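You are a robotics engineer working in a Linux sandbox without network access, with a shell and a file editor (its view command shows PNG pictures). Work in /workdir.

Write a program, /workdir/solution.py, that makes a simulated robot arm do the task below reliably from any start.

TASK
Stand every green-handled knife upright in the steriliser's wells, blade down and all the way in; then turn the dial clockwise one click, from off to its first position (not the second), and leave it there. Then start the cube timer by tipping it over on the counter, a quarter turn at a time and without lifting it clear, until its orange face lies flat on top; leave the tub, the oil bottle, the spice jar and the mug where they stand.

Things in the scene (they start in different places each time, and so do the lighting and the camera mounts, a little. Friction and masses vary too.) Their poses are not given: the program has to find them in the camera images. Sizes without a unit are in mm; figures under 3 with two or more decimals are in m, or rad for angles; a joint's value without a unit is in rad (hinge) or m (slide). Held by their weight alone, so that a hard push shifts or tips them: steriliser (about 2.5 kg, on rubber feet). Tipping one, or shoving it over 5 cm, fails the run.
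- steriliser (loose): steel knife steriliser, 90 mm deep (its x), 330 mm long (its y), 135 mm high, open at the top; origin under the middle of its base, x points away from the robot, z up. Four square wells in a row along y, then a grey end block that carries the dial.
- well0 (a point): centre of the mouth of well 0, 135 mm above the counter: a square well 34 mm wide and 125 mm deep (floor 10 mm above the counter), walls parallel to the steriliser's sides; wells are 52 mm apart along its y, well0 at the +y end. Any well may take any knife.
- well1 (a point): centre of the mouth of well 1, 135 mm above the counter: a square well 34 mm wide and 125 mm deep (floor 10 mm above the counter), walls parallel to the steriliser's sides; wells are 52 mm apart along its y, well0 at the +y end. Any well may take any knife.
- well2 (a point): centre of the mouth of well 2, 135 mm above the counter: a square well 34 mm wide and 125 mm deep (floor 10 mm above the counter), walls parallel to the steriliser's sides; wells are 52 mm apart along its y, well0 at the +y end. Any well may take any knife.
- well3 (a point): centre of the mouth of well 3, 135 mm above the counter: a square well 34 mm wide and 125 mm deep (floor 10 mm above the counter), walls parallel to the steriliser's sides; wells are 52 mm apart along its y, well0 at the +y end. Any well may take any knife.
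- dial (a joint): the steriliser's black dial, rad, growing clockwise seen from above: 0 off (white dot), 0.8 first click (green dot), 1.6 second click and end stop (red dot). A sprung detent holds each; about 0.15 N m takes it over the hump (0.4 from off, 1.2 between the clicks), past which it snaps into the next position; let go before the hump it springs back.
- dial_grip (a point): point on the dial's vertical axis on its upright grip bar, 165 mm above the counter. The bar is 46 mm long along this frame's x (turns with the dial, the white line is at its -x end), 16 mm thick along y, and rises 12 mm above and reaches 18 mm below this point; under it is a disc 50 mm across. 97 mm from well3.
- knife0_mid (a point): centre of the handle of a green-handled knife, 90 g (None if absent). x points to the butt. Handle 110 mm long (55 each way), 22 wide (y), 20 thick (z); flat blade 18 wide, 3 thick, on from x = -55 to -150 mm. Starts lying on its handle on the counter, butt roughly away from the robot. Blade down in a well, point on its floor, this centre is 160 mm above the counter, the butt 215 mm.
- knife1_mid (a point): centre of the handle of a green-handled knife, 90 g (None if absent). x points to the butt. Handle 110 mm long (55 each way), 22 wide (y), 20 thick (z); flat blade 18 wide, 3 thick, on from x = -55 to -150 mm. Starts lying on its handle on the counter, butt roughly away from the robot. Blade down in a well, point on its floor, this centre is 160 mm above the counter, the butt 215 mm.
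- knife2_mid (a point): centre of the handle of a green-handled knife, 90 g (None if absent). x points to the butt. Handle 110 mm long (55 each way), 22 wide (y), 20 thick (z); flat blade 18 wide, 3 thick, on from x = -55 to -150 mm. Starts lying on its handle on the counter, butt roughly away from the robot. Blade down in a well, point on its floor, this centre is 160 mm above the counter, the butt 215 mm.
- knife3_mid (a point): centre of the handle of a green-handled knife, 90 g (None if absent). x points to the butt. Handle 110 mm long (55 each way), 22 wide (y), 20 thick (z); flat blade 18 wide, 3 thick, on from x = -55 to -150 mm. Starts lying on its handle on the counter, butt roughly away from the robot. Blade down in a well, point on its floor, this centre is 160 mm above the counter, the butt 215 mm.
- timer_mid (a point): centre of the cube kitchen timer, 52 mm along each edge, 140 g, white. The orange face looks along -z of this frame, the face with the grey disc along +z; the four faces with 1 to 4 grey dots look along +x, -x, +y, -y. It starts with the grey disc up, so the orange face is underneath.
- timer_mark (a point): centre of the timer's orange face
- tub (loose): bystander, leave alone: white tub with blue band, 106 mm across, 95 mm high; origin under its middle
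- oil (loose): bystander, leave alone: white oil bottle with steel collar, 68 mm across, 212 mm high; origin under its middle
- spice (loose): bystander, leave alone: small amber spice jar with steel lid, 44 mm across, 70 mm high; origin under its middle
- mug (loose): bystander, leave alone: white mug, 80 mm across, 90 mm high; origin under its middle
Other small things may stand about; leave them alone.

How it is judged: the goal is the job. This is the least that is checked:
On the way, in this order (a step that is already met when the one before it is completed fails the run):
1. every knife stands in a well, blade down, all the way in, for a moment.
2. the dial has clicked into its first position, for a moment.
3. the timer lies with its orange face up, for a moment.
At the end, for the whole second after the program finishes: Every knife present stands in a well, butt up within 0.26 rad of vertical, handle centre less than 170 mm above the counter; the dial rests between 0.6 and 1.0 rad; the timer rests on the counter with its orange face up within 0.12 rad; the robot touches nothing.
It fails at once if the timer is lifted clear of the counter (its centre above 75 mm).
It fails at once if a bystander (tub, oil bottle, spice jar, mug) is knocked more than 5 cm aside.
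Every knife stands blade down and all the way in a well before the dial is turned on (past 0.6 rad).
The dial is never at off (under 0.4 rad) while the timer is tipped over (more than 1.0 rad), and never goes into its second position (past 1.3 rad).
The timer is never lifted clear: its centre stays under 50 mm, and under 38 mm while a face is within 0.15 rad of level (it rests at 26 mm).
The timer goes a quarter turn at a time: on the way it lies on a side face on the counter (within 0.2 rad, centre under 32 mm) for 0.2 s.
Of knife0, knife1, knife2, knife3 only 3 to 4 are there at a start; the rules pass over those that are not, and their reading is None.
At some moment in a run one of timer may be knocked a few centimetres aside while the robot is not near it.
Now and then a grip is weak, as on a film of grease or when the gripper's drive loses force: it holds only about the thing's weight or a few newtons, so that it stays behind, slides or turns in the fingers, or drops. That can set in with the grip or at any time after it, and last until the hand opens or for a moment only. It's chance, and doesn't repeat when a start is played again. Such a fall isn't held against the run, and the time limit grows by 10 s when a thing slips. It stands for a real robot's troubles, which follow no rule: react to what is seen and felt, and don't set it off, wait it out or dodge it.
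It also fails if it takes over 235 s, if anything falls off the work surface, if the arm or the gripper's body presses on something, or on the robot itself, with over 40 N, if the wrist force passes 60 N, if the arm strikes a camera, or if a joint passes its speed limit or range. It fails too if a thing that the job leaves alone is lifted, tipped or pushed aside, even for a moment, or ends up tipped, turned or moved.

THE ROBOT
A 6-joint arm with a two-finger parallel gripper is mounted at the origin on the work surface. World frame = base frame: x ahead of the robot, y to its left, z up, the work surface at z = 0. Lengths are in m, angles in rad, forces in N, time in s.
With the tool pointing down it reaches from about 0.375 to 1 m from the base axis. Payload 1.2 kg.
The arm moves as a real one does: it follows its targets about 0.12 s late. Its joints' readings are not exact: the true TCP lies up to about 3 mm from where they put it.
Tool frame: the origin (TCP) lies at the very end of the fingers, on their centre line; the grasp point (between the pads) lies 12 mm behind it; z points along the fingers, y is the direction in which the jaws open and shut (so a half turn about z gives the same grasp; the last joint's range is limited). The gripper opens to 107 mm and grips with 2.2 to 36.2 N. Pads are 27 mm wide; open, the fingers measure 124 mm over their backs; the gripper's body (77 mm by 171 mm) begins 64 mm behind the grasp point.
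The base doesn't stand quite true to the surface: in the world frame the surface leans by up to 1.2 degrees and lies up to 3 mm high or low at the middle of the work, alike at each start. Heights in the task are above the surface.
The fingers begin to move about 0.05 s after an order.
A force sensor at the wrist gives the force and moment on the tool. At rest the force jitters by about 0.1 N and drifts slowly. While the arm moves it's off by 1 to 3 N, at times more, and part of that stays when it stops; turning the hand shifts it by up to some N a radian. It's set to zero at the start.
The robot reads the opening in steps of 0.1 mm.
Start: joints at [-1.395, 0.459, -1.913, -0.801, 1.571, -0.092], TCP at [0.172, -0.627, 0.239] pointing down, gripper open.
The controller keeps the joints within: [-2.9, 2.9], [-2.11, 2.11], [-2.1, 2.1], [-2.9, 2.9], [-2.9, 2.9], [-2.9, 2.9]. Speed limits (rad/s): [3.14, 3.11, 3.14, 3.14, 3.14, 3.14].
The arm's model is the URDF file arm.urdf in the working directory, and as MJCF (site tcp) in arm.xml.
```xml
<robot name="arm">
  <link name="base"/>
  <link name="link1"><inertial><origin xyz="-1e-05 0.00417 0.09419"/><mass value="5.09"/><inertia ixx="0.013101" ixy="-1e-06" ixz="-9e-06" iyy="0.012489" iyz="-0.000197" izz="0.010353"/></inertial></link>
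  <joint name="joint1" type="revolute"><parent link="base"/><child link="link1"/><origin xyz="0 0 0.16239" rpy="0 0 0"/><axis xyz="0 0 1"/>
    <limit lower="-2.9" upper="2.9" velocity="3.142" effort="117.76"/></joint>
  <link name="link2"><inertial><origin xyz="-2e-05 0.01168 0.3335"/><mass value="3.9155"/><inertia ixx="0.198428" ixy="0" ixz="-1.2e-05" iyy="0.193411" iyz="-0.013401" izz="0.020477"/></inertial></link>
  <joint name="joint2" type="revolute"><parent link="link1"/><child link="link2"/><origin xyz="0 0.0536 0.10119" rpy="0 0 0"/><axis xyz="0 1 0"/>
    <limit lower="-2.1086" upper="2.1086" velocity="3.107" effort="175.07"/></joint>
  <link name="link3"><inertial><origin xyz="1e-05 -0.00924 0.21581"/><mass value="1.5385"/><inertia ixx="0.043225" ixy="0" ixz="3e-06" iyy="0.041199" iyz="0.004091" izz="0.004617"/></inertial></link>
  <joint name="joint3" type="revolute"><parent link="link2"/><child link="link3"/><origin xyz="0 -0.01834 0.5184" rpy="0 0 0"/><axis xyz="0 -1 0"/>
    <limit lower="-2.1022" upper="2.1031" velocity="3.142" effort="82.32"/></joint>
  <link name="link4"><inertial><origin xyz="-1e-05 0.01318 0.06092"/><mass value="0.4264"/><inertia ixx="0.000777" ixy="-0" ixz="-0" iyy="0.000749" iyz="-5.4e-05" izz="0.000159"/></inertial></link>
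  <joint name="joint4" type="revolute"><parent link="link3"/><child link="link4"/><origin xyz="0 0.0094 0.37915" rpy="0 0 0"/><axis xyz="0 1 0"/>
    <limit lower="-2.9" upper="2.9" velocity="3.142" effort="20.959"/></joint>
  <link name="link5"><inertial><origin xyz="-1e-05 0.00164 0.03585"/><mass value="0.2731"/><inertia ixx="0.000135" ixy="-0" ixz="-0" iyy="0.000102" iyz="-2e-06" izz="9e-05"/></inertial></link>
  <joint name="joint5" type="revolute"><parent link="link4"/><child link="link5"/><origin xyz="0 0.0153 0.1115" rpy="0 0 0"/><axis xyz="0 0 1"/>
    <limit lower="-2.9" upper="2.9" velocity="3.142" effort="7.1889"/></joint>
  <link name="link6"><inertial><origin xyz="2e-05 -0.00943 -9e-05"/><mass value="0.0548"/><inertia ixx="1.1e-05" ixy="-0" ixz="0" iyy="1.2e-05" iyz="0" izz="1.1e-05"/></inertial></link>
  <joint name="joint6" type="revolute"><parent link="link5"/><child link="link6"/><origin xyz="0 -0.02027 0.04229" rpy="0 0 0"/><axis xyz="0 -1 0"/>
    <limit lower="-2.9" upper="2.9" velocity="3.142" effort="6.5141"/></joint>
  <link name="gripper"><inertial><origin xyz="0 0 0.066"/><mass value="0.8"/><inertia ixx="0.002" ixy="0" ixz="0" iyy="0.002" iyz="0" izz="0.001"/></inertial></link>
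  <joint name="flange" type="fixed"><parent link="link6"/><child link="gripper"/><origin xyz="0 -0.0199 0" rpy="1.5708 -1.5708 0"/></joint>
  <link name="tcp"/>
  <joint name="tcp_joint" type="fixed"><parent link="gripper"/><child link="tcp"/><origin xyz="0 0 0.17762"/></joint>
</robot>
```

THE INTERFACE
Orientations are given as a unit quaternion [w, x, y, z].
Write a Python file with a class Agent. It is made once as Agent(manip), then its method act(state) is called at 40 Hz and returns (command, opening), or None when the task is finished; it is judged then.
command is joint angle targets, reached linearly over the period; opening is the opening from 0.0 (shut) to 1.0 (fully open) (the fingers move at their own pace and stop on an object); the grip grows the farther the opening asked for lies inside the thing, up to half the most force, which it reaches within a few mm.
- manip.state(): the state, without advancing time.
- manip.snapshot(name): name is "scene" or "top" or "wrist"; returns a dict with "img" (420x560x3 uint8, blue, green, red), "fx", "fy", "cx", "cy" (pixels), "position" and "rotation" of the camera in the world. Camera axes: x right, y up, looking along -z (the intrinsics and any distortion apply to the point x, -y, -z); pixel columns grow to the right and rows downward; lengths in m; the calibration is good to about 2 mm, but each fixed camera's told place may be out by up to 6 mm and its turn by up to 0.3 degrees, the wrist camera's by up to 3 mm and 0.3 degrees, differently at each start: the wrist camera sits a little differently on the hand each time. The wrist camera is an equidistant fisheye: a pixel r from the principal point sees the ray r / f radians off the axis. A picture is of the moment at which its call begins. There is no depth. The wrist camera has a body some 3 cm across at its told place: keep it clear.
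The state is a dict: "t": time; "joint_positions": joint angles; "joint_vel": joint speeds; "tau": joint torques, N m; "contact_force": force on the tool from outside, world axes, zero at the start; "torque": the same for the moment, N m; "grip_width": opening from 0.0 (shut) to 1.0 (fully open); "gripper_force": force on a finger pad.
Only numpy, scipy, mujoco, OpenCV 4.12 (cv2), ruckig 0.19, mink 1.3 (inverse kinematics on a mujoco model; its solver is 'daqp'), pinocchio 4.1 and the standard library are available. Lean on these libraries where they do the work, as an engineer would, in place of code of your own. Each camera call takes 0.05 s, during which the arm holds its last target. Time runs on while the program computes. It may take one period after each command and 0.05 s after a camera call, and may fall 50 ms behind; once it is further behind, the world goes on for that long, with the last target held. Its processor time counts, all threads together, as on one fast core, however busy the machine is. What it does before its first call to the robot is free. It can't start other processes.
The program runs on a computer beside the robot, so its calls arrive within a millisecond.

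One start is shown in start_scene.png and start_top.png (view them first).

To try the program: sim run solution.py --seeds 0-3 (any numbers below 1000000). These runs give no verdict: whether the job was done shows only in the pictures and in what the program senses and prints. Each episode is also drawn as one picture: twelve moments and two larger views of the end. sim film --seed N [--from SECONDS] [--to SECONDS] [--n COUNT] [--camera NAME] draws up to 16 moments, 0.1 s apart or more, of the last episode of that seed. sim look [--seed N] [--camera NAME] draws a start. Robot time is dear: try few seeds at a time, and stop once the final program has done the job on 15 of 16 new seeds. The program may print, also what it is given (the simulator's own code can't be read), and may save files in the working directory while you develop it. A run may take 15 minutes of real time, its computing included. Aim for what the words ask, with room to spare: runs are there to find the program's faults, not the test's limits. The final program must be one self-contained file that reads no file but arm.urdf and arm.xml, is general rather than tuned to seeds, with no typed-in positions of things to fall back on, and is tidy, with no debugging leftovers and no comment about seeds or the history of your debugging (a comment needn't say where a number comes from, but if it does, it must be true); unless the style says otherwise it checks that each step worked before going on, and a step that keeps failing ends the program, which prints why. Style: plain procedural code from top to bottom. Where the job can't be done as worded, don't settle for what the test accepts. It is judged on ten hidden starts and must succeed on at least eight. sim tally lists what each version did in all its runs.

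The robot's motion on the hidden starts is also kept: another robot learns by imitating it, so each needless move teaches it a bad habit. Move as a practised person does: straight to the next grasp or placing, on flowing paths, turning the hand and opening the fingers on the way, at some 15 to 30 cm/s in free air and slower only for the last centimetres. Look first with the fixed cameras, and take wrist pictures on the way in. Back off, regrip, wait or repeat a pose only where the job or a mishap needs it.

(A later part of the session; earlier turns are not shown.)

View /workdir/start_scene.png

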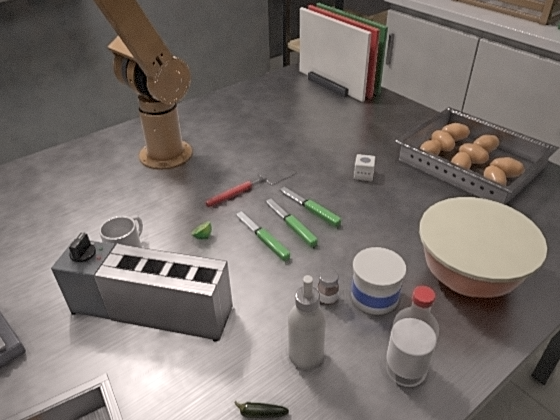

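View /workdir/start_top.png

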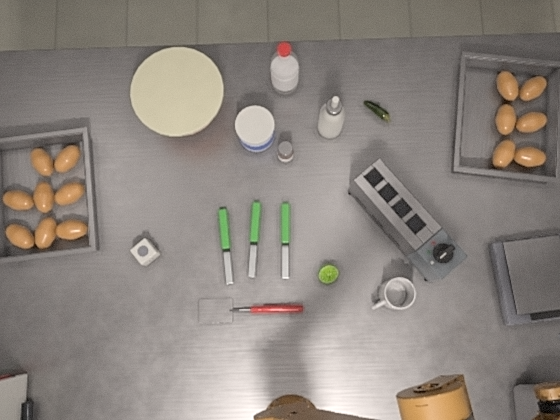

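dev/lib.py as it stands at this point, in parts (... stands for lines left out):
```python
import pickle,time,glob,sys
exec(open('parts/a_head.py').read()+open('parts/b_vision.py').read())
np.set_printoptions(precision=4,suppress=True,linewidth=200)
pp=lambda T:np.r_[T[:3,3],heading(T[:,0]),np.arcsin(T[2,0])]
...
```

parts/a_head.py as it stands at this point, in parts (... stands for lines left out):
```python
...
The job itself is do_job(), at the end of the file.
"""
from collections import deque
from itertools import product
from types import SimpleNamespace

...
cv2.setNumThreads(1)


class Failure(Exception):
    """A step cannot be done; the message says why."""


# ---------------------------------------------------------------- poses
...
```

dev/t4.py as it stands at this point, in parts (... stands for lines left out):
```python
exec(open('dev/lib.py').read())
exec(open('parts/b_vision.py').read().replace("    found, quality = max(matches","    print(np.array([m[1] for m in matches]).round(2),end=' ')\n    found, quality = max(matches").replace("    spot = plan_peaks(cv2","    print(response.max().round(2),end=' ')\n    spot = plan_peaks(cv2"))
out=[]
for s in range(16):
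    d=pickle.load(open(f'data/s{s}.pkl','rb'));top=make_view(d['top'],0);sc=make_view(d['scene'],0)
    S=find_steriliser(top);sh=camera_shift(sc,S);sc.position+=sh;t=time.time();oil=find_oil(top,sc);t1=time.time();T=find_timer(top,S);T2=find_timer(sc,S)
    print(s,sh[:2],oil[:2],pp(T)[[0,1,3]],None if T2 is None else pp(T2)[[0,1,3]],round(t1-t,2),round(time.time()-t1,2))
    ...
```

```bash
cd /workdir; cat > dev/e2.py <<'E'
TAG='e2'
def guarded(q,T):
    q0=rb.raw[-1]
    for s in np.linspace(0,1,int(T/PERIOD)+1)[1:]:
        yield from step(q0+s*(q-q0))
        e=rb.log[-5]['cmd']-rb.st['joint_positions']
        if abs(e[3:5]).max()>.012:
            print('contact',rb.st['joint_positions'].round(3),e.round(3),rb.st['tau'].round(2))
            rb.raw.extend([rb.st['joint_positions']]*len(WIN));yield from wait(.2);snap('c%d'%len(rb.log),('top','scene'));return
    print('free',q[3:5],rb.st['tau'].round(2))
def job():
    snap('start',('top','scene','wrist'))
    yield from movej(np.array([-1.3,.36,-1.75,-.5,1.3,0]),.5)
    yield from movej(ik(np.array([.58,-.27,.26]),hand(-60,20)),1.8)
    yield from wait(.6)
    snap('ster',('top','scene','wrist'))
    rb.open=0
    for x,y in[(.48,-.07),(.36,.3)]:
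        R=hand(np.degrees(np.arctan2(y,x)),0)
        yield from move([x,y,.12],R)
        yield from move([x,y,.016],R)
        yield from wait(.6)
        f0=rb.st['contact_force'][2]
        yield from move([x,y,-.015],R,.008,lambda:rb.st['contact_force'][2]-f0>2)
        print(x,y,fk(rb.st['joint_positions'])[0].round(4))
        yield from move([x,y,.12],R)
    q=np.array([.2,.85,-1.3,2.45,-1.571,0])
    yield from movej(q,1);yield from wait(.6)
    for a,b in[(2.87,-1.571),(2.87,-2.0),(2.87,-2.4)]:
        q[3:5]=2.4,b;yield from movej(q.copy(),.5);yield from wait(.6)
        q[3]=a;yield from guarded(q.copy(),2.5)
E
cat dev/base.py dev/e2.py > dev/r.py; sim run dev/r.py --seeds 0
```

```text
seed 0: ran (25.92 s)
  peaks (forces smoothed over 0.04 s; joint_speed as a share of its limit): {'wrist_N': 6.77, 'joint_speed': 0.53}
  printed:
    0.48 -0.07 [ 0.48   -0.07    0.0009]
    0.36 0.3 [0.36   0.3    0.0082]
    free [ 2.87  -1.571] [-1.590e+00 -2.489e+01  6.280e+00  2.290e+00  2.000e-02  5.000e-02]
    free [ 2.87 -2.  ] [-5.900e-01 -2.512e+01  5.790e+00  2.270e+00 -3.800e-01 -2.000e-02]
    free [ 2.87 -2.4 ] [  0.39 -25.32   5.55   2.25  -0.58  -0.1 ]
    6241
seed 0 drawn, picture: /workdir/pics/film_18_0.png
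1 run
```

```bash
cd /workdir; python - <<'E'
a=open('parts/a_head.py').read()
a=a.replace('''class Failure(Exception):
    """A step cannot be done; the message says why."""
''','''robot = SimpleNamespace()  # the arm's latest state and the commands on their way to it
known = SimpleNamespace()  # what has been found out about the things on the counter


class Failure(Exception):
    """A step cannot be done, which ends the program; the message says why."""


class Mishap(Exception):
    """A try at a knife went wrong and may be made again."""
''')
open('parts/a_head.py','w').write(a)
b=open('parts/b_vision.py').read()
b=b.replace("def find_oil(top, scene):","def find_oil(top, scene, steriliser):")
b=b.replace("    response = np.zeros(len(cells))\n","    seen &= ~plan_mask(transform(steriliser, 1.2 * STERILISER_BOX)).ravel()\n    response = np.zeros(len(cells))\n").replace("PLAN.shape[:2]), 8)]","PLAN.shape[:2]), 16)]")
i=b.index("def find_timer");j=b.index("# ---------------------------------------------------------------- finding knives")
b=b[:i]+'''def find_timer(view, region):
    """The timer within a region of the plan if it lies there with its grey disc up, else None."""
    response = np.maximum(disc_contrast(rectify(view, view.light, 2 * CUBE_HALF, region)), 0) * region
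    if response.max() < 0.08:
        return None
    spot = plan_peaks(cv2.GaussianBlur(response, (0, 0), 1.5), 1)[0]
    score = cube_score(view, 2 if view.fisheye else 1)
    found, _ = best_place(score, np.r_[spot, 0], (0.002, 0.002, 0, 0.04), (1, 1, 0, 20))
    return level_pose(found[:3], found[3])


def refine_timer(wrist, cube, steps):
    """The timer by its edges alone, up to `steps` of 3 mm along x from where it is expected."""
    def score(offsets):
        return cube_score(wrist, 3)(np.c_[transform(cube, offsets[:, :3]), offsets[:, 3] + heading(cube[:, 0])])

    found, _ = best_place(score, np.zeros(4), (0.003, 0.002, 0, 0.05), (steps, 2, 0, 1))
    return cube @ pose(found[0] * X)


def shows_orange(view, cube):
    """Whether the top of a cube at this pose is orange."""
    points = transform(cube, circle(0.008, 12, 2 * CUBE_HALF))
    blue, green, red = sample(view.colour, project(view, points)).T
    return np.mean((red > 1.15 * green) & (red > 1.6 * blue)) > 0.6


'''+b[j:]
i=b.index("def rectify");j=b.index("def plan_peaks")
b=b[:i]+'''def plan_disc(centre, radius):
    return np.hypot(PLAN[..., 0] - centre[0], PLAN[..., 1] - centre[1]) < radius


def rectify(view, image, height, region=np.ones(PLAN.shape[:2], bool)):
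    """The picture as a plan of the counter, true for whatever is at the given height."""
    pixels = np.zeros((*region.shape, 2), np.float32)
    pixels[region] = project(view, PLAN[region] + height * Z)
    return sample(image, pixels)


'''+b[j:]
b=b.replace('''def green_outlines(view):
    """For each patch of handle green, the lines of sight to its outline."""
    blue, green, red = cv2.split(view.colour)
    excess = green - np.maximum(red, blue)
    mask = (excess > 0.2 * green) & (excess > 12) & (red - blue < 0.8 * excess)
    contours, _ = cv2.findContours(mask.astype(np.uint8), cv2.RETR_EXTERNAL, cv2.CHAIN_APPROX_NONE)
''','''def green_mask(view):
    blue, green, red = cv2.split(view.colour)
    excess = green - np.maximum(red, blue)
    return np.uint8((excess > 0.18 * green) & (excess > 8) & (red - blue < 0.8 * excess))


def green_outlines(view):
    """For each patch of handle green, the lines of sight to its outline."""
    contours, _ = cv2.findContours(green_mask(view), cv2.RETR_EXTERNAL, cv2.CHAIN_APPROX_NONE)
''')
b=b.replace('''    return [knife for knife, misfit in fits if misfit < 0.004]
''','''    return [knife for knife, misfit in fits if misfit < 0.006]


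def nearest_outline(view, knife):
    """The green outline that lies most nearly where the knife is expected."""
    outlines = green_outlines(view)
    if not outlines:
        raise Mishap("the knife is out of sight")
    corners = unit(transform(knife, HANDLE_CORE) - view.position)
    return max(outlines, key=lambda lines: (corners @ lines.T).max(1).mean())


def refine_knife(wrist, knife):
    found, misfit = fit_handle([(wrist, nearest_outline(wrist, knife))], knife, (0, 1, 5))
    if misfit > 0.005 or np.linalg.norm(found[:3, 3] - knife[:3, 3]) > 0.035:
        raise Mishap("the knife is not where it was seen")
    return found


def blade_evidence(view, knife):
    """How well a dark bolster and a blade's edges show at the -x end of this pose."""
    sides = np.array([np.linspace((BOLSTER_X, y, 0), (POINT_X, y, 0), 9) for y in (-BLADE_WIDTH / 2, BLADE_WIDTH / 2)])
    edges = np.abs(np.tanh(edge_contrast(view, transform(knife, sides), 1.5) / 0.2).mean(1)).mean()
    spots = np.outer((BOLSTER_X + 0.005, BOLSTER_X - 0.015), X)
    bolster, blade = sample(view.light, project(view, transform(knife, spots)))
    return edges + 0.5 * np.tanh(blade - bolster)


def find_stray_knives(views):
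    """Knives lying any way round: flat on the counter, or propped up if two cameras agree on it."""
    sightings = [(view, lines) for view in views for lines in green_outlines(view)]
    fits, unexplained = [], []
    for view, lines in sightings:
        knife, misfit = fit_handle([(view, lines)], lying_guess(view, lines, HANDLE_THICK / 2), (0, 1, 5))
        if misfit < 0.0025:
            fits.append((knife, [view]))
        else:
            unexplained.append((view, lines))
    for pair in combinations(unexplained, 2):
        if pair[0][0] is not pair[1][0]:
            knife, misfit = fit_handle(pair, lying_guess(*pair[0], MOUTH_Z / 2), (0, 1, 2, 4, 5))
            if misfit < 0.003 and 0 < knife[2, 3] < 0.2 and abs(knife[2, 0]) < 0.94:
                knife = level_pose(knife[:3, 3], heading(knife[:, 0])) @ turn(-np.arcsin(knife[2, 0]) * Y)
                fits.append((knife, [view for view, _ in pair]))
    knives = []
    for knife, seen_by in fits:
        if all(np.linalg.norm(knife[:3, 3] - other[:3, 3]) > 0.02 for other in knives):
            knives.append(max((knife, knife @ turn(np.pi * Z)),
                              key=lambda way: sum(blade_evidence(view, way) for view in seen_by)))
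    return knives


def handle_top(view, steriliser, well):
    """The height up to which a handle shows without a break above a well."""
    heights = np.arange(MOUTH_Z + 0.02, 0.28, 0.003)
    points = np.array([[(0, WELL_Y[well] + y, z) for y in np.linspace(-0.01, 0.01, 5)] for z in heights])
    green = sample(green_mask(view), project(view, transform(steriliser, points))).any(1)
    return heights[np.argmin(green)]
''')
open('parts/b_vision.py','w').write(b)
E
sed -i 's/from itertools import product/from itertools import combinations, product/' parts/a_head.py
cat > parts/c_plan.py <<'E'
# ---------------------------------------------------------------- keeping clear

# Spheres (x, y, z, radius): the gripper's body, the lug on its back and the camera in the
# tool's frame; joint 4's motor and the wrist's barrel in link 4's frame.
HAND_SPHERES = np.array(
    [*product((-0.025, 0.025), np.linspace(-0.0855, 0.0855, 7), np.linspace(-0.178, -0.076, 5), [0]),
     (-0.04, 0, -0.09, 0.018), (0.083, 0.012, -0.157, 0.024)])
WRIST_SPHERES = np.array([(0, y, 0, 0.034) for y in (-0.075, -0.045, -0.015, 0.015)]
                         + [(0, 0.015, z, 0.026) for z in (0.04, 0.08, 0.12)])
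SPHERE_RADII = np.r_[HAND_SPHERES[:, 3], WRIST_SPHERES[:, 3]]
AMPLE_ROOM = 0.022
CLUTTER_HEIGHT = 0.07


def obstacle(mask, height):
    """An upright prism: its height and a plan of the distance to it."""
    return height, CELL * cv2.distanceTransform(np.uint8(~mask), cv2.DIST_L2, 5)


def tall_obstacles(steriliser, oil):
    return [obstacle(plan_mask(transform(steriliser, STERILISER_BOX)), MOUTH_Z),
            obstacle(plan_disc(transform(steriliser, DIAL_Y * Y), 0.025), DIAL_TOP),
            *(obstacle(plan_disc(oil, radius + CELL), top) for radius, _, top in OIL_PARTS)]


def find_clutter(top, knives, timer):
    """Whatever shows sharp edges from above, other than the knives and the timer."""
    light = cv2.GaussianBlur(rectify(top, top.light, 0.02), (0, 0), 1)
    mask = cv2.morphologyEx(light, cv2.MORPH_GRADIENT, np.ones((3, 3))) > 0.12
    mask &= ~plan_disc(timer[:3, 3], 0.075)
    for knife in knives:
        mask &= ~plan_mask(transform(knife, [(0.085, 0.04, 0), (-0.18, 0.04, 0), (-0.18, -0.04, 0), (0.085, -0.04, 0)]))
    _, labels, stats, _ = cv2.connectedComponentsWithStats(np.uint8(mask))
    return obstacle(mask & (stats[labels, cv2.CC_STAT_AREA] > 25), CLUTTER_HEIGHT)


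def distances(points, obstacles):
    """From each point to the nearest obstacle."""
    cells = plan_pixels(points)
    return np.min([np.hypot(sample(away, cells), np.maximum(points[:, 2] - height, 0))
                   for height, away in obstacles], axis=0)


def room(tools, obstacles):
    """The least gap round hand and wrist over some tool poses, at most AMPLE_ROOM; -1 if out of reach."""
    gap = AMPLE_ROOM
    for tool in tools:
        joints = solve_joints(tool, margin=0.06)
        if joints is None:
            return -1
        tool_pose(joints)
        link = BASE @ pose(DATA.body("link4").xpos, DATA.body("link4").xmat.reshape(3, 3))
        centres = np.r_[transform(tool, HAND_SPHERES[:, :3]), transform(link, WRIST_SPHERES[:, :3])]
        gap = min(gap, np.min(np.minimum(distances(centres, obstacles), centres[:, 2]) - SPHERE_RADII))
    return gap


def cheapest(options, room_of):
    """Of (penalty, option) pairs, the (cost, option) that best trades penalty against lack of room."""
    best = (np.inf, None)
    for penalty, option in sorted(options, key=lambda pair: pair[0]):
        if penalty >= best[0]:
            break
        cost = penalty + AMPLE_ROOM - room_of(option)
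        if cost < best[0]:
            best = (cost, option)
    return best


# ---------------------------------------------------------------- choosing grasps

HOVER = MOUTH_Z + 0.022 - POINT_X - SEATED_Z  # lifts a seated knife's point clear of the mouth


def knife_hold(along, lean):
    """The tool's pose in the frame of a lying knife, fingertips just off the counter."""
    height = 0.004 + PAD_DEPTH * np.cos(lean) + PAD_HALF * abs(np.sin(lean))
    return grasp_frame((along, 0, height - HANDLE_THICK / 2), lean)


# (penalty, (hold, twist)); the twist turns the knife in its well to swing the hand aside.
KNIFE_OPTIONS = [(0.1 * abs(along - 0.02) + 0.005 * abs(lean + 0.15) + 0.04 * abs(twist), (knife_hold(along, lean), twist))
                 for along, lean, twist in product((0.01, 0.02, 0.035), np.arange(-0.5, 0.25, 0.07), (0, -0.12, 0.12))]


def seated_pose(well, twist):
    return known.steriliser @ level_pose((0, WELL_Y[well], SEATED_Z), twist) @ turn(-np.pi / 2 * Y)


def plan_knife(knife, well, near_knife):
    """(cost, (hold, twist)) of the grasp that suits both the picking up and the putting in."""
    def room_of(option):
        hold, twist = option
        picking = room([knife @ hold], near_knife)
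        return picking if picking < 0 else min(picking, room([seated_pose(well, twist) @ hold], known.obstacles))

    return cheapest(KNIFE_OPTIONS, room_of)


def assign_wells(knives):
    """Pair the knives with the free wells that suit their grasps, the knife nearest the steriliser first."""
    knives = sorted(knives, key=lambda knife: np.linalg.norm(knife[:3, 3] - known.steriliser[:3, 3]))
    wells = [well for well in range(len(WELL_Y)) if well not in known.filled]
    costs = [[plan_knife(knife, well, known.obstacles)[0] + 0.0002 * abs(rank - well) for well in wells]
             for rank, knife in enumerate(knives)]
    return [(knives[row], wells[column]) for row, column in zip(*linear_sum_assignment(costs))]


def tipping_pose(cube, spin, lean, angle):
    """The tool on a cube tipped by `angle` over its +x edge; a spin of pi puts the camera in front."""
    hold = grasp_frame((-CUBE_HALF - 0.004, 0, CUBE_HALF + 0.004), lean) @ turn(spin * Z)
    return cube @ pose(CUBE_HALF * X) @ turn(angle * Y) @ hold


def tipped(cube):
    return cube @ pose(2 * CUBE_HALF * X)


def plan_tip(cube, spin):
    """(cost, (lean, angle)): guide the cube as far towards its next face as reach and room allow."""
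    def room_of(option):
        lean, angle = option
        tools = [tipping_pose(cube, spin, lean, part * angle) for part in (0, 1, 0.5)]
        gap = room(tools, [known.clutter])
        return gap if gap == -1 or np.ptp([solve_joints(tool)[5] for tool in tools]) < 2 else -1

    return cheapest([(0.02 * (np.pi / 2 - angle) + 0.002 * abs(lean - angle / 2), (lean, angle))
                     for lean, angle in product(np.radians(range(-5, 60, 10)), np.radians((88, 78, 68, 58)))], room_of)


def plan_tipping(timer):
    """The cube's pose with x along the best way to tip it twice, and the hand's spin for that."""
    def cost(choice):
        cube, spin = choice
        track = transform(cube, list(product(np.linspace(0.04, 5 * CUBE_HALF, 6), (-0.04, 0, 0.04), [0])))
        blocked = max(0, AMPLE_ROOM - distances(track, [known.clutter]).min())
        return 2 * blocked + plan_tip(cube, spin)[0] + plan_tip(tipped(cube), spin)[0]

    return min(product([timer @ turn(quarter * np.pi / 2 * Z) for quarter in range(4)], (0, np.pi)), key=cost)


E
cat > parts/d_motion.py <<'E'
# ---------------------------------------------------------------- moving and sensing

PERIOD = 0.025
TRAVEL, APPROACH, GENTLE = 0.28, 0.15, 0.06  # m/s
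TURN_SPEED, JOINT_SPEED = 1.5, 1.9  # rad/s
# Targets pass through this window, which rounds the corners between moves and eases starts and stops.
SMOOTHING = np.hanning(18)[1:-1] / np.hanning(18).sum()


def connect(manip, state):
    robot.manip, robot.state, robot.opening = manip, state, FULL_OPENING
    robot.targets = deque([np.array(state["joint_positions"])] * len(SMOOTHING), len(SMOOTHING))
    robot.start_axes = tool_now()[:3, :3]
    robot.bias_matrix, robot.bias_vector = np.eye(3), np.zeros(3)


def look(camera):
    view = make_view(robot.manip.snapshot(camera), camera == "wrist")
    view.position += known.camera_shifts.get(camera, 0)
    return view


def tool_now():
    return tool_pose(robot.state["joint_positions"])


def tool_target():
    return tool_pose(robot.targets[-1])


def jaw_gap():
    return robot.state["grip_width"] * FULL_OPENING


def force():
    """The wrist force less the sensor's offset, which turns with the hand."""
    bias = np.linalg.solve(robot.bias_matrix, robot.bias_vector)
    return robot.state["contact_force"] - (tool_now()[:3, :3] - robot.start_axes) @ bias


def step(joints):
    """Send one period's command; readings taken with an empty hand refine the sensor's offset."""
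    robot.targets.append(joints)
    robot.state = yield SMOOTHING @ np.array(robot.targets), robot.opening / FULL_OPENING
    if robot.state["gripper_force"] < 0.1:
        turned = tool_now()[:3, :3] - robot.start_axes
        robot.bias_matrix += turned.T @ turned
        robot.bias_vector += turned.T @ robot.state["contact_force"]


def wait(seconds):
    for _ in range(round(seconds / PERIOD)):
        yield from step(robot.targets[-1])


def arrive():
    yield from wait(len(SMOOTHING) * PERIOD)


def joint_path(goal, speed):
    """Evenly spaced joint targets from the last target to `goal`."""
    start = robot.targets[-1]
    points = [tool_pose(joints)[:3, 3] for joints in np.linspace(start, goal, 12)]
    length = np.linalg.norm(np.diff(points, axis=0), axis=1).sum()
    seconds = max(length / speed, np.abs(goal - start).max() / JOINT_SPEED)
    return np.linspace(start, goal, int(seconds / PERIOD) + 2)[1:]


def path_to(tool, speed):
    """Joint targets along a straight line, or evenly spaced where the line would leave the arm's reach."""
    goal, start = solve_joints(tool), tool_target()
    if goal is None:
        raise Failure(f"the hand cannot reach {tool[:3, 3].round(3)}")
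    shift = tool[:3, 3] - start[:3, 3]
    swing = Rotation.from_matrix(tool[:3, :3] @ start[:3, :3].T).as_rotvec()
    seconds = max(np.linalg.norm(shift) / speed, np.linalg.norm(swing) / TURN_SPEED)
    path = [robot.targets[-1]]
    for part in np.linspace(0, 1, int(seconds / PERIOD) + 2)[1:]:
        joints = solve_joints(pose(start[:3, 3] + part * shift, turn(part * swing)[:3, :3] @ start[:3, :3]))
        periods = np.inf if joints is None else np.abs(joints - path[-1]).max() / (JOINT_SPEED * PERIOD)
        if periods > 4:
            return joint_path(goal, speed)
        path.extend(np.linspace(path[-1], joints, max(round(periods), 1) + 1)[1:])
    return path[1:]


def follow(path):
    for joints in path:
        yield from step(joints)


def move(tool, speed=TRAVEL):
    """Returns while the arm is still on its way, so that the next move flows on from this one."""
    yield from follow(path_to(tool, speed))


def feel_along(*legs):
    """Go through (tool, speed) legs and come to rest; stops short and returns False on meeting something."""
    for tool, speed in legs:
        path = list(path_to(tool, speed))
        if tool is legs[-1][0]:
            path += path[-1:] * len(SMOOTHING)
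        for joints in path:
            yield from step(joints)
            if np.linalg.norm(force()) > 9:
                robot.targets.extend([np.array(robot.state["joint_positions"])] * len(SMOOTHING))
                return False
    return True


def comply(tools, axes, wanted):
    """Follow tool poses, giving way by a few mm along `axes` so that the wrist feels `wanted`."""
    give = np.zeros(3)
    for tool in tools:
        give = np.clip(give + 0.0004 * PERIOD * axes * np.clip(force() - wanted, -10, 10), -0.004, 0.004)
        joints = solve_joints(pose(give) @ tool, margin=0.005)
        if joints is None:
            raise Failure("the hand ran out of reach while turning something")
        robot.targets.extend([joints] * len(SMOOTHING))
        yield from step(joints)


def eased(total, seconds):
    """From 0 to `total` with a soft start and stop, one value per period."""
    return total * (1 - np.cos(np.linspace(0, np.pi, round(seconds / PERIOD)))) / 2


def grip(width, squeeze=0.008):
    """Close on something this wide; returns whether it is between the pads."""
    robot.opening = width - squeeze
    gaps = []
    while len(gaps) < 6 or (np.ptp(gaps[-3:]) > 0.0003 and len(gaps) < 40):
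        yield from wait(PERIOD)
        gaps.append(jaw_gap())
    return max(width - 0.0065, robot.opening + 0.0003) < jaw_gap() < width + 0.005


def release(opening):
    robot.opening = opening
    yield from wait(0.1)


E
cat > parts/e_job.py <<'E'
# ---------------------------------------------------------------- the survey

def survey():
    """Find everything with the fixed cameras; returns the knives."""
    known.camera_shifts, known.filled = {}, set()
    top, scene = look("top"), look("scene")
    known.steriliser = find_steriliser(top)
    known.camera_shifts = {"top": np.zeros(3), "scene": camera_shift(scene, known.steriliser)}
    scene.position += known.camera_shifts["scene"]
    knives = find_knives(top)
    if not 3 <= len(knives) <= len(WELL_Y):
        raise Failure(f"{len(knives)} knives are seen where there should be 3 or 4")
    within_reach = plan_disc((0, 0), 0.78) & ~plan_disc((0, 0), 0.35) & (PLAN[..., 0] > 0.2)
    known.timer = find_timer(top, within_reach & ~plan_mask(transform(known.steriliser, 1.5 * STERILISER_BOX)))
    if known.timer is None:
        raise Failure("the timer is not seen within reach")
    known.oil = find_oil(top, scene, known.steriliser)
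    known.obstacles = tall_obstacles(known.steriliser, known.oil)
    known.clutter = find_clutter(top, knives, known.timer)
    return knives


def pass_over_steriliser():
    """Fold the wrist under on the way to the knives, and see the wells from close by.

    Returns how far the fixed cameras were out.
    """
    viewpoint = known.steriliser @ grasp_frame((0, 0, 0.27), 0.35)
    yield from follow(joint_path(solve_joints(viewpoint), 1.3 * TRAVEL))
    for onward in (0.07, 0.07, 0):
        yield from move(pose(onward * known.steriliser[:3, 1] / 2 - onward * known.steriliser[:3, 0]) @ viewpoint, 0.2)
        found = refine_steriliser(look("wrist"), known.steriliser)
        if found is not None:
            break
        yield from arrive()
    else:
        raise Failure("the wrist camera cannot make out the wells")
    found[2, 3] = 0
    shift = found[:3, 3] - known.steriliser[:3, 3]
    known.camera_shifts = {camera: old + shift for camera, old in known.camera_shifts.items()}
    known.steriliser, known.obstacles = found, tall_obstacles(found, known.oil + shift)
    return shift


# ---------------------------------------------------------------- the knives

def pick_knife(knife, hold):
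    """Close the hand on a knife; returns the pose the knife turned out to have."""
    robot.opening = 0.044
    yield from move(knife @ pose(0.11 * Z) @ hold)
    yield from move(knife @ pose(0.06 * Z) @ hold, APPROACH)
    knife = refine_knife(look("wrist"), knife)
    if not (yield from feel_along((knife @ pose(0.025 * Z) @ hold, APPROACH), (knife @ hold, 1.5 * GENTLE))):
        raise Mishap("the fingers met something on the way down to the knife")
    if not (yield from grip(HANDLE_WIDTH, 0.012)):
        raise Mishap("the hand did not close on the handle")
    return knife


def hand_picture(hold):
    """The held handle's extent in the wrist picture: (middle, width, length) in pixels."""
    wrist = look("wrist")
    outline = project(wrist, wrist.position + nearest_outline(wrist, tool_now() @ np.linalg.inv(hold)))
    middle, sides, _ = cv2.minAreaRect(np.float32(outline))
    return np.array([middle[1], cv2.contourArea(cv2.convexHull(np.float32(outline))) / max(sides), max(sides)])


def has_slipped(hold, at_grasp):
    return np.any(np.abs(hand_picture(hold) - at_grasp) > (3, 1.5, 5))


def measure_hold(hold):
    """How the knife sits between the pads now, from the wrist and scene cameras together."""
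    yield from arrive()
    yield from wait(0.15)
    check_held()
    tool = tool_now()
    expected = tool @ np.linalg.inv(hold)
    sightings = [(view, nearest_outline(view, expected)) for view in (look("wrist"), look("scene"))]
    pivot = tool @ pose(-PAD_DEPTH * Z)
    fits = [fit_handle(sightings, pivot @ turn(angle * Y) @ np.linalg.inv(pivot) @ expected, (0, 2, 4))
            for angle in (0, -0.6, -1.2)]
    return np.linalg.inv(min(fits, key=lambda fit: fit[1])[0]) @ tool


def check_held():
    if jaw_gap() < 0.014:
        raise Mishap("the knife slipped out of the hand")


def carry(path):
    for joints in path:
        yield from step(joints)
        check_held()


def before_well(seated, hold):
    """The tool with the knife upright, its point above the steriliser's top, short of the well."""
    return seated @ pose((HOVER, 0, 0.085)) @ hold


def bring_knife(seated, hold, lift):
    """Carry the knife towards its well, turning it upright; returns whether it kept its seat in the hand."""
    at_grasp = hand_picture(hold)
    yield from carry(path_to(pose(lift * Z) @ tool_target(), TRAVEL))
    path = path_to(before_well(seated, hold), TRAVEL)
    yield from carry(path[:len(path) // 2])
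    if has_slipped(hold, at_grasp):
        yield from carry(path_to(pose(-0.06 * known.steriliser[:3, 0]) @ before_well(seated, hold) @ turn(0.6 * Y), TRAVEL))
        return False
    yield from carry(path[len(path) // 2:])
    yield from carry(path_to(pose(HOVER * Z) @ seated @ hold, 0.2))
    return not has_slipped(hold, at_grasp)


def aim_again(seated, hold):
    """Bring a knife that moved in the hand upright over its well; returns the new hold."""
    for _ in range(5):
        hold = yield from measure_hold(hold)
        error = np.linalg.inv(pose(HOVER * Z) @ seated) @ tool_now() @ np.linalg.inv(hold)
        if np.abs(transform(error, [POINT_X * X, SHOULDER_X * X])[:, 1:]).max() < 0.004:
            return hold
        above = pose(HOVER * Z) @ seated @ hold
        if room([above, seated @ hold], known.obstacles) < 0.003:
            break
        yield from carry(path_to(above, APPROACH))
    raise Mishap("the knife does not stay upright in the hand")


def insert_knife(well, seated, hold, steady):
    """Lower the knife to the floor of the well, let go and see that it is all the way in."""
    for _ in range(4):
        if not steady:
            print("the knife moved in the hand or met the rim; aiming again")
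            hold = yield from aim_again(seated, hold)
        down = pose(0.002 * Z) @ seated @ hold
        down[2, 3] = max(down[2, 3], MOUTH_Z + PAD_HALF + 0.006)
        if (yield from feel_along((pose(0.035 * Z) @ down, APPROACH), (down, GENTLE))):
            yield from release(HANDLE_WIDTH + 0.01)
            yield from move(pose(0.03 * Z - 0.07 * known.steriliser[:3, 0]) @ down, 0.2)
            top = handle_top(look("wrist"), known.steriliser, well) - SEATED_Z - BUTT_X
            if abs(top) < 0.016:
                return
            if top < 0:
                raise Mishap("the knife is not in its well")
            yield from feel_along((down, APPROACH))
            yield from grip(HANDLE_WIDTH, 0.012)
        yield from carry(path_to(pose(HOVER * Z) @ seated @ hold, APPROACH))
        steady = False
    raise Mishap("the knife keeps catching on the well's rim")


def stow_knife(knife, well, stray):
    near_knife = known.obstacles + [known.clutter] * stray
    # A skewed grasp gets round the last joint's range: the closing pads square the knife up.
    for skew in (0, 0.3, -0.3):
        cost, (hold, twist) = plan_knife(knife @ turn(skew * Z), well, near_knife)
        if cost < 1:
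            break
    else:
        raise Failure("a knife lies where the hand cannot take it to a well")
    seated = seated_pose(well, twist)
    knife = yield from pick_knife(knife, pose(hold[0, 3] * X) @ turn(skew * Z) @ pose(-hold[0, 3] * X) @ hold)
    steady = yield from bring_knife(seated, hold, 0.15 if stray else 0.04)
    yield from insert_knife(well, seated, hold, steady)
    known.filled.add(well)


def recover(total, bare_spot):
    """After a mishap: empty the hand and find the knives that are not yet in a well."""
    if robot.opening < jaw_gap() - 0.004 and tool_now()[2, 3] > 0.25:
        laying = bare_spot @ knife_hold(0.02, 0)
        yield from move(pose(0.2 * Z) @ laying)
        yield from feel_along((pose(0.02 * Z) @ laying, APPROACH))
    yield from release(0.044)
    tool = tool_target()
    raised = pose(max(0.14 - tool[2, 3], 0.03) * Z) @ tool
    aside = level_pose(known.timer[:3, 3], heading(known.timer[:, 3])) @ grasp_frame(0.3 * Z, 0.5)
    for viewpoint in (raised, aside):
        if solve_joints(viewpoint) is not None:
            yield from move(viewpoint)
        yield from arrive()
        yield from wait(0.3)
        wrist, top, scene = look("wrist"), look("top"), look("scene")
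        known.filled |= {well for well in range(len(WELL_Y)) if handle_top(scene, known.steriliser, well) > 0.2}
        knives = find_stray_knives([wrist, top, scene])
        if len(knives) == total - len(known.filled):
            return knives
    if knives:
        return knives[:total - len(known.filled)]
    raise Failure("a knife that fell cannot be found")


def stow_knives(knives):
    total, bare_spot = len(knives), min(knives, key=lambda knife: np.linalg.norm(knife[:3, 3]))
    jobs = assign_wells(knives)
    shift = yield from pass_over_steriliser()
    jobs = [(pose(shift) @ knife, well) for knife, well in jobs]
    at_start = [knife for knife, _ in jobs]
    for _ in range(7):
        try:
            for knife, well in jobs:
                stray = all(np.linalg.norm(transform(knife - other, POINT_X * X)) > 0.04 for other in at_start)
                yield from stow_knife(knife, well, stray)
        except Mishap as mishap:
            print(f"{mishap}; looking again")
        if len(known.filled) >= total:
            return
        knives = yield from recover(total, bare_spot)
        jobs = assign_wells(knives) if knives else []
    raise Failure("a knife could not be stood in a well in several tries")


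# ---------------------------------------------------------------- the dial

def dial_pose(angle, height):
    return known.steriliser @ level_pose((0, DIAL_Y, height), -angle) @ grasp_frame((0, 0, 0), 0)


def turn_dial():
    angle, above = 0, 0.255
    for _ in range(3):
        robot.opening = 0.04
        yield from move(dial_pose(angle, above))
        if (yield from feel_along((dial_pose(angle, DIAL_GRIP_Z + 0.03), APPROACH), (dial_pose(angle, DIAL_GRIP_Z), 1.5 * GENTLE))):
            robot.opening = DIAL_BAR - 0.003
            angles = angle + np.r_[np.zeros(10), eased(DIAL_CLICK - angle, 1.1), np.full(4, DIAL_CLICK - angle)]
            yield from comply([dial_pose(part, DIAL_GRIP_Z) for part in angles], X + Y, np.zeros(3))
            yield from release(0.04)
        yield from move(pose((above - tool_target()[2, 3]) * Z) @ tool_target(), 0.2)
        angle = read_dial(look("wrist"), known.steriliser)
        if abs(angle - DIAL_CLICK) < 0.3:
            return
        print(f"the dial reads {angle:.2f} rad; turning it again")
        angle = DIAL_CLICK * round(angle / DIAL_CLICK)
    raise Failure("the dial does not stay at its first click")


# ---------------------------------------------------------------- the timer

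TIMER_OPENING = 2 * CUBE_HALF + 0.026


def approach_timer(timer):
    """Go to the timer as it lies disc up; returns its pose with x the way to tip it, and the hand's spin."""
    robot.opening = TIMER_OPENING
    for _ in range(4):
        cube, spin = plan_tipping(timer)
        cost, (lean, _) = plan_tip(cube, spin)
        if cost >= 1:
            raise Failure("the timer lies where the hand cannot tip it")
        yield from move(pose(0.13 * Z) @ tipping_pose(cube, spin, min(lean, 0.1), 0))
        yield from move(pose(0.07 * Z) @ tipping_pose(cube, spin, min(lean, lean / 2), 0), APPROACH)
        timer = find_timer(look("wrist"), plan_disc(cube[:3, 3], 0.12))
        if timer is None:
            timer = locate_timer()
            continue
        change = np.linalg.inv(cube) @ timer
        seen = cube @ level_pose(change[:3, 3], wrap(4 * heading(change[:, 0])) / 4)
        if np.linalg.norm(change[:3, 3]) < 0.02 and plan_tip(seen, spin)[0] < cost + 0.01:
            return seen, spin
    raise Failure("the timer is never where it was last seen")


def locate_timer():
    """The timer, which may have been knocked aside, from whichever fixed camera sees it."""
    for camera in ("top", "scene"):
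        timer = find_timer(look(camera), plan_disc(known.timer[:3, 3], 0.13))
        if timer is not None:
            return timer
    return known.timer


def tip_over(cube, spin):
    """Pinch the cube and roll it over its front edge, which stays pressed lightly on the counter."""
    cost, (lean, angle) = plan_tip(cube, spin)
    if cost >= 1:
        raise Failure("the timer lies where the hand cannot tip it")
    if not (yield from feel_along((tipping_pose(cube, spin, lean, 0), 0.1))):
        return
    if (yield from grip(2 * CUBE_HALF)):
        angles = np.r_[eased(angle, 0.4 + angle), np.full(4, angle)]
        yield from comply([tipping_pose(cube, spin, lean, part) for part in angles], Z, 2 * Z)
    yield from release(TIMER_OPENING)


def start_timer():
    timer = locate_timer()
    for _ in range(4):
        cube, spin = yield from approach_timer(timer)
        yield from tip_over(cube, spin)
        cube = tipped(cube)
        yield from move(tipping_pose(cube, spin, plan_tip(cube, spin)[1][0], 0))
        wrist = look("wrist")
        timer = find_timer(wrist, plan_disc(cube[:3, 3], 0.1))
        if timer is None:
            break
        print("the timer fell back; tipping it again")
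        yield from move(pose(0.08 * Z) @ tipping_pose(cube, spin, 0, 0))
    else:
        raise Failure("the timer does not tip onto its side")
    cube = refine_timer(wrist, cube, 5)
    for _ in range(4):
        yield from tip_over(cube, spin)
        yield from move(pose(0.1 * Z) @ tipping_pose(tipped(cube), spin, -0.3, 0), 0.2)
        yield from arrive()
        wrist = look("wrist")
        if shows_orange(wrist, tipped(cube)):
            return
        cube = refine_timer(wrist, cube @ pose(CUBE_HALF * X), 16)
        if shows_orange(wrist, cube):
            return
        print("the orange face is not up yet; tipping the timer again")
    raise Failure("the timer does not tip onto its last face")


# ---------------------------------------------------------------- the job

def do_job():
    try:
        knives = survey()
        yield from stow_knives(knives)
        yield from turn_dial()
        yield from start_timer()
        print(f"done: {len(knives)} knives in the wells, dial at its first click, timer orange face up")
    except Failure as failure:
        print(f"stopped: {failure}")
        yield from arrive()


class Agent:
    def __init__(self, manip):
        self.manip, self.job = manip, None

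    def act(self, state):
        try:
            if self.job is None:
                connect(self.manip, state)
                self.job = do_job()
                return next(self.job)
            return self.job.send(state)
        except StopIteration:
            return None
E
cat > dev/trace.py <<'E'


# ---- development tracing (appended to a copy only)
import pickle as _pk, time as _tm, inspect as _in, traceback as _tb
np.set_printoptions(precision=4,suppress=True,linewidth=200)
_LOG=[];_PICS=[];_EV=[]
def _fmt(v):
    if isinstance(v,np.ndarray) and v.shape==(4,4): return str(np.r_[v[:3,3],heading(v[:,0]),np.arcsin(np.clip(v[2,0],-1,1))])
    if isinstance(v,(tuple,list)): return '('+', '.join(_fmt(x) for x in v)+')'
    if isinstance(v,float): return '%.4f'%v
    return str(v)[:80]
def _wrap(n):
    f=globals()[n]
    def note(r,dt=0): _EV.append((robot.state['t'],n,_fmt(r),round(dt*1e3),len(_PICS)-1))
    if _in.isgeneratorfunction(f):
        def g(*a,**k):
            r=yield from f(*a,**k);note(r);return r
    else:
        def g(*a,**k):
            t=_tm.process_time();r=f(*a,**k);note(r,_tm.process_time()-t);return r
    globals()[n]=g
for _n in 'survey assign_wells refine_steriliser refine_knife grip hand_picture has_slipped measure_hold feel_along handle_top read_dial find_timer refine_timer plan_tipping shows_orange find_stray_knives tip_over find_oil stow_knife comply'.split():
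    if _n in globals(): _wrap(_n)
class _M:
    def __init__(s,m): s.m=m
    def state(s): return s.m.state()
    def snapshot(s,n):
        c=s.m.snapshot(n);_PICS.append(dict(c,name=n,st=robot.state));return c
_A=Agent
class Agent(_A):
    def __init__(s,m): _A.__init__(s,_M(m))
    def act(s,st):
        try: r=_A.act(s,st)
        except Exception: print(_tb.format_exc());r=None
        if r is not None and '_fault' in globals(): r=_fault(st,r)
        _LOG.append(dict(st,cmd=r,f=force()))
        if r is None:
            for n in('top','scene'): robot.manip.snapshot(n)
            key=int(_PICS[0]['position'][0]*1e7)%10000
            _pk.dump((_LOG,_PICS,_EV,{k:v for k,v in vars(known).items()}),open(f'/workdir/data/run_{key}.pkl','wb'));print('KEY',key)
        return r
E
cat > dev/go.sh <<'E'
#!/bin/bash
# usage: go.sh seeds [fault file]
cd /workdir; cat parts/*.py > solution.py; cat solution.py dev/trace.py $2 > dev/traced.py
sim run dev/traced.py --seeds $1 | tee data/last.txt | grep -v -e KEY -e printed:
awk '/^seed [0-9]+:/{s=$2} /KEY/{print s,$2}' data/last.txt | tr -d : | while read s k; do mv data/run_$k.pkl data/r$s.pkl; done
E
chmod +x dev/go.sh
cat > dev/ev.py <<'E'
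import pickle,sys
L,P,E,K=pickle.load(open(f'data/r{sys.argv[1]}.pkl','rb'))
for e in E:
    if len(sys.argv)<3 or e[1] in sys.argv[2:]: print('%.2f %s %s [%dms pic%d]'%e)
E
sed -i "s#^exec(open('parts/a_head.py').*#exec(''.join(open(f).read() for f in sorted(glob.glob('parts/*.py'))))#" dev/lib.py
cat > dev/t5.py <<'E'
exec(open('dev/lib.py').read())
ims=[]
for s in range(16):
    d=pickle.load(open(f'data/s{s}.pkl','rb'));connect(SimpleNamespace(snapshot=d.get),d['st'])
    t=time.time();K=survey();t1=time.time();J=assign_wells(K);t2=time.time()
    o=''
    for k,w in J:
        c,(h,tw)=plan_knife(k,w,known.obstacles);o+=f" |w{w} l{np.arcsin(h[0,2]):.2f} a{(h@[0,0,-.012,1])[0]*1e3:.0f} t{tw} r{room([k@h],known.obstacles)*1e3:.0f},{room([seated_pose(w,tw)@h],known.obstacles)*1e3:.0f}"
        for T in(k@pose(.11*Z)@h,before_well(seated_pose(w,tw),h),pose(HOVER*Z)@seated_pose(w,tw)@h,pose(0.03*Z-.07*known.steriliser[:3,0])@seated_pose(w,tw)@h): o+='X' if solve_joints(T) is None else '.'
    t3=time.time();c,sp=plan_tipping(known.timer);t4=time.time()
    print(s,np.round([t1-t,t2-t1,t4-t3],2),o,'\n    tip',round(np.degrees(heading(c[:,0]))),round(sp),[(round(p[0]*1e3),np.degrees(p[1]).round()) for p in(plan_tip(c,sp),plan_tip(tipped(c),sp))],known.oil[:2],
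      np.round([blade_evidence(look('top'),k)-blade_evidence(look('top'),k@turn(np.pi*Z)) for k in K],2),len(find_stray_knives([look('top'),look('scene')])),len(K))
    top=look('top');im=rectify(top,top.colour,.02).astype('u1');im[known.clutter[1]==0]=(0,0,255)
    cv2.line(im,*[tuple(np.int32(plan_pixels(T[:3,3]))) for T in(c,tipped(tipped(c)))],(255,0,0),2);ims.append(im[::-1,::-1])
mont(ims,4)
E
python dev/t5.py
```

View /workdir/data/m.png

```text
0 [0.44 0.03 0.13]  |w0 l-0.01 a20 t0 r22,22.... |w1 l-0.15 a20 t0 r22,22.... |w2 l-0.15 a20 t0 r22,22.... |w3 l-0.15 a20 t0 r22,22...X 
    tip -97 0 [(5, array([25., 78.])), (5, array([25., 78.]))] [ 0.789 -0.115] [1.24 1.25 1.23 1.18] 4 4
1 [0.39 0.07 0.14]  |w0 l-0.01 a20 t0 r22,22.... |w1 l-0.15 a20 t0 r22,22...X |w2 l-0.29 a20 t0 r22,22...X 
    tip -79 3 [(8, array([25., 78.])), (1, array([35., 88.]))] [ 0.765 -0.119] [0.94 1.08 0.95] 3 3
2 [0.34 0.04 0.15]  |w0 l-0.08 a20 t0 r22,22.... |w1 l-0.15 a20 t0 r22,22.... |w3 l-0.29 a20 t0 r22,22.... |w2 l-0.15 a20 t0 r22,22.... 
    tip -111 0 [(8, array([15., 68.])), (5, array([25., 78.]))] [ 0.794 -0.125] [0.96 1.03 1.04 1.02] 4 4
3 [0.34 0.02 0.13]  |w0 l-0.15 a20 t0 r22,22.... |w1 l-0.15 a20 t0 r22,22.... |w2 l-0.22 a20 t0 r22,22...X 
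    tip -88 0 [(5, array([25., 78.])), (5, array([25., 78.]))] [ 0.78  -0.125] [1.06 1.17 1.19] 3 3
4 [0.34 0.02 0.1 ]  |w0 l-0.01 a20 t0 r22,22.... |w1 l-0.15 a20 t0 r22,22.... |w2 l-0.15 a20 t0 r22,22.... 
    tip 164 0 [(5, array([25., 78.])), (1, array([35., 88.]))] [ 0.776 -0.12 ] [1.02 1.14 1.02] 3 3
5 [0.36 0.01 0.13]  |w0 l-0.15 a20 t0 r22,22.... |w1 l-0.15 a20 t0 r22,22.... |w2 l-0.15 a20 t0 r22,22.... 
    tip 143 0 [(4, array([35., 88.])), (1, array([35., 88.]))] [ 0.8   -0.138] [1.23 1.28 1.27] 3 3
6 [0.37 0.01 0.1 ]  |w0 l-0.15 a20 t0 r22,22.... |w1 l-0.15 a20 t0 r22,22.... |w2 l-0.15 a20 t0 r22,22.... 
    tip 134 0 [(4, array([45., 88.])), (1, array([45., 88.]))] [ 0.812 -0.14 ] [0.87 0.97 0.88] 1 3
7 [0.36 0.01 0.08]  |w0 l-0.15 a20 t0 r22,22.... |w1 l-0.15 a20 t0 r22,22.... |w2 l-0.15 a20 t0 r22,22.... 
    tip 148 0 [(1, array([35., 88.])), (1, array([45., 88.]))] [ 0.782 -0.149] [1.19 1.01 1.17] 3 3
8 [0.34 0.08 0.09]  |w0 l-0.01 a20 t0 r22,22.... |w3 l-0.43 a20 t0 r22,22X..X |w2 l-0.22 a20 t0 r22,22...X |w1 l-0.15 a20 t0 r22,22.... 
    tip 143 0 [(1, array([45., 88.])), (1, array([45., 88.]))] [ 0.786 -0.127] [1.08 1.07 1.19 1.07] 4 4
9 [0.36 0.05 0.14]  |w0 l0.06 a20 t0 r22,22.... |w1 l-0.15 a20 t0 r22,22.... |w2 l-0.15 a20 t0 r22,22...X |w3 l-0.22 a20 t0 r22,22...X 
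    tip -72 0 [(8, array([15., 68.])), (8, array([25., 68.]))] [ 0.777 -0.107] [1.13 1.08 1.16 1.2 ] 4 4
10 [0.4  0.01 0.1 ]  |w0 l-0.15 a20 t0 r22,22.... |w1 l-0.15 a20 t0 r22,22.... |w2 l-0.15 a20 t0 r22,22.... 
    tip -51 3 [(4, array([35., 78.])), (1, array([55., 88.]))] [ 0.768 -0.136] [1.17 1.1  1.12] 3 3
11 [0.37 0.04 0.09]  |w0 l-0.15 a20 t0 r22,22.... |w1 l-0.15 a20 t0 r22,22.... |w3 l-0.36 a20 t0 r22,22X... |w2 l-0.15 a20 t0 r22,22...X 
    tip -74 0 [(1, array([35., 88.])), (1, array([35., 88.]))] [ 0.79  -0.142] [0.82 1.08 0.99 1.08] 4 4
12 [0.33 0.09 0.07]  |w0 l0.06 a20 t0 r22,22.... |w1 l-0.15 a20 t0 r22,22.... |w2 l-0.15 a20 t0 r22,22.... |w3 l-0.29 a20 t0 r22,22X..X 
    tip 136 0 [(1, array([45., 88.])), (1, array([45., 88.]))] [ 0.763 -0.104] [1.17 1.13 1.23 1.15] 4 4
13 [0.52 0.02 0.16]  |w0 l-0.15 a20 t0 r22,22.... |w1 l-0.15 a20 t0 r22,22.... |w2 l-0.15 a20 t0 r22,22.... 
    tip -56 3 [(18, array([15., 58.])), (4, array([35., 78.]))] [ 0.806 -0.134] [1.05 1.12 1.13] 3 3
14 [0.36 0.04 0.09]  |w0 l-0.01 a20 t0 r22,22.... |w1 l-0.15 a20 t0 r22,22.... |w2 l-0.15 a20 t0 r22,22.... 
    tip 171 0 [(5, array([25., 78.])), (1, array([35., 88.]))] [ 0.78  -0.136] [1.02 0.84 1.18] 3 3
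15 [0.33 0.03 0.12]  |w0 l-0.01 a20 t0 r22,22.... |w1 l-0.15 a20 t0 r22,22.... |w2 l-0.15 a20 t0 r22,22.... |w3 l-0.15 a20 t0 r22,22...X 
    tip -60 3 [(4, array([35., 78.])), (1, array([45., 88.]))] [ 0.776 -0.138] [1.15 1.05 1.05 0.96] 4 4
```

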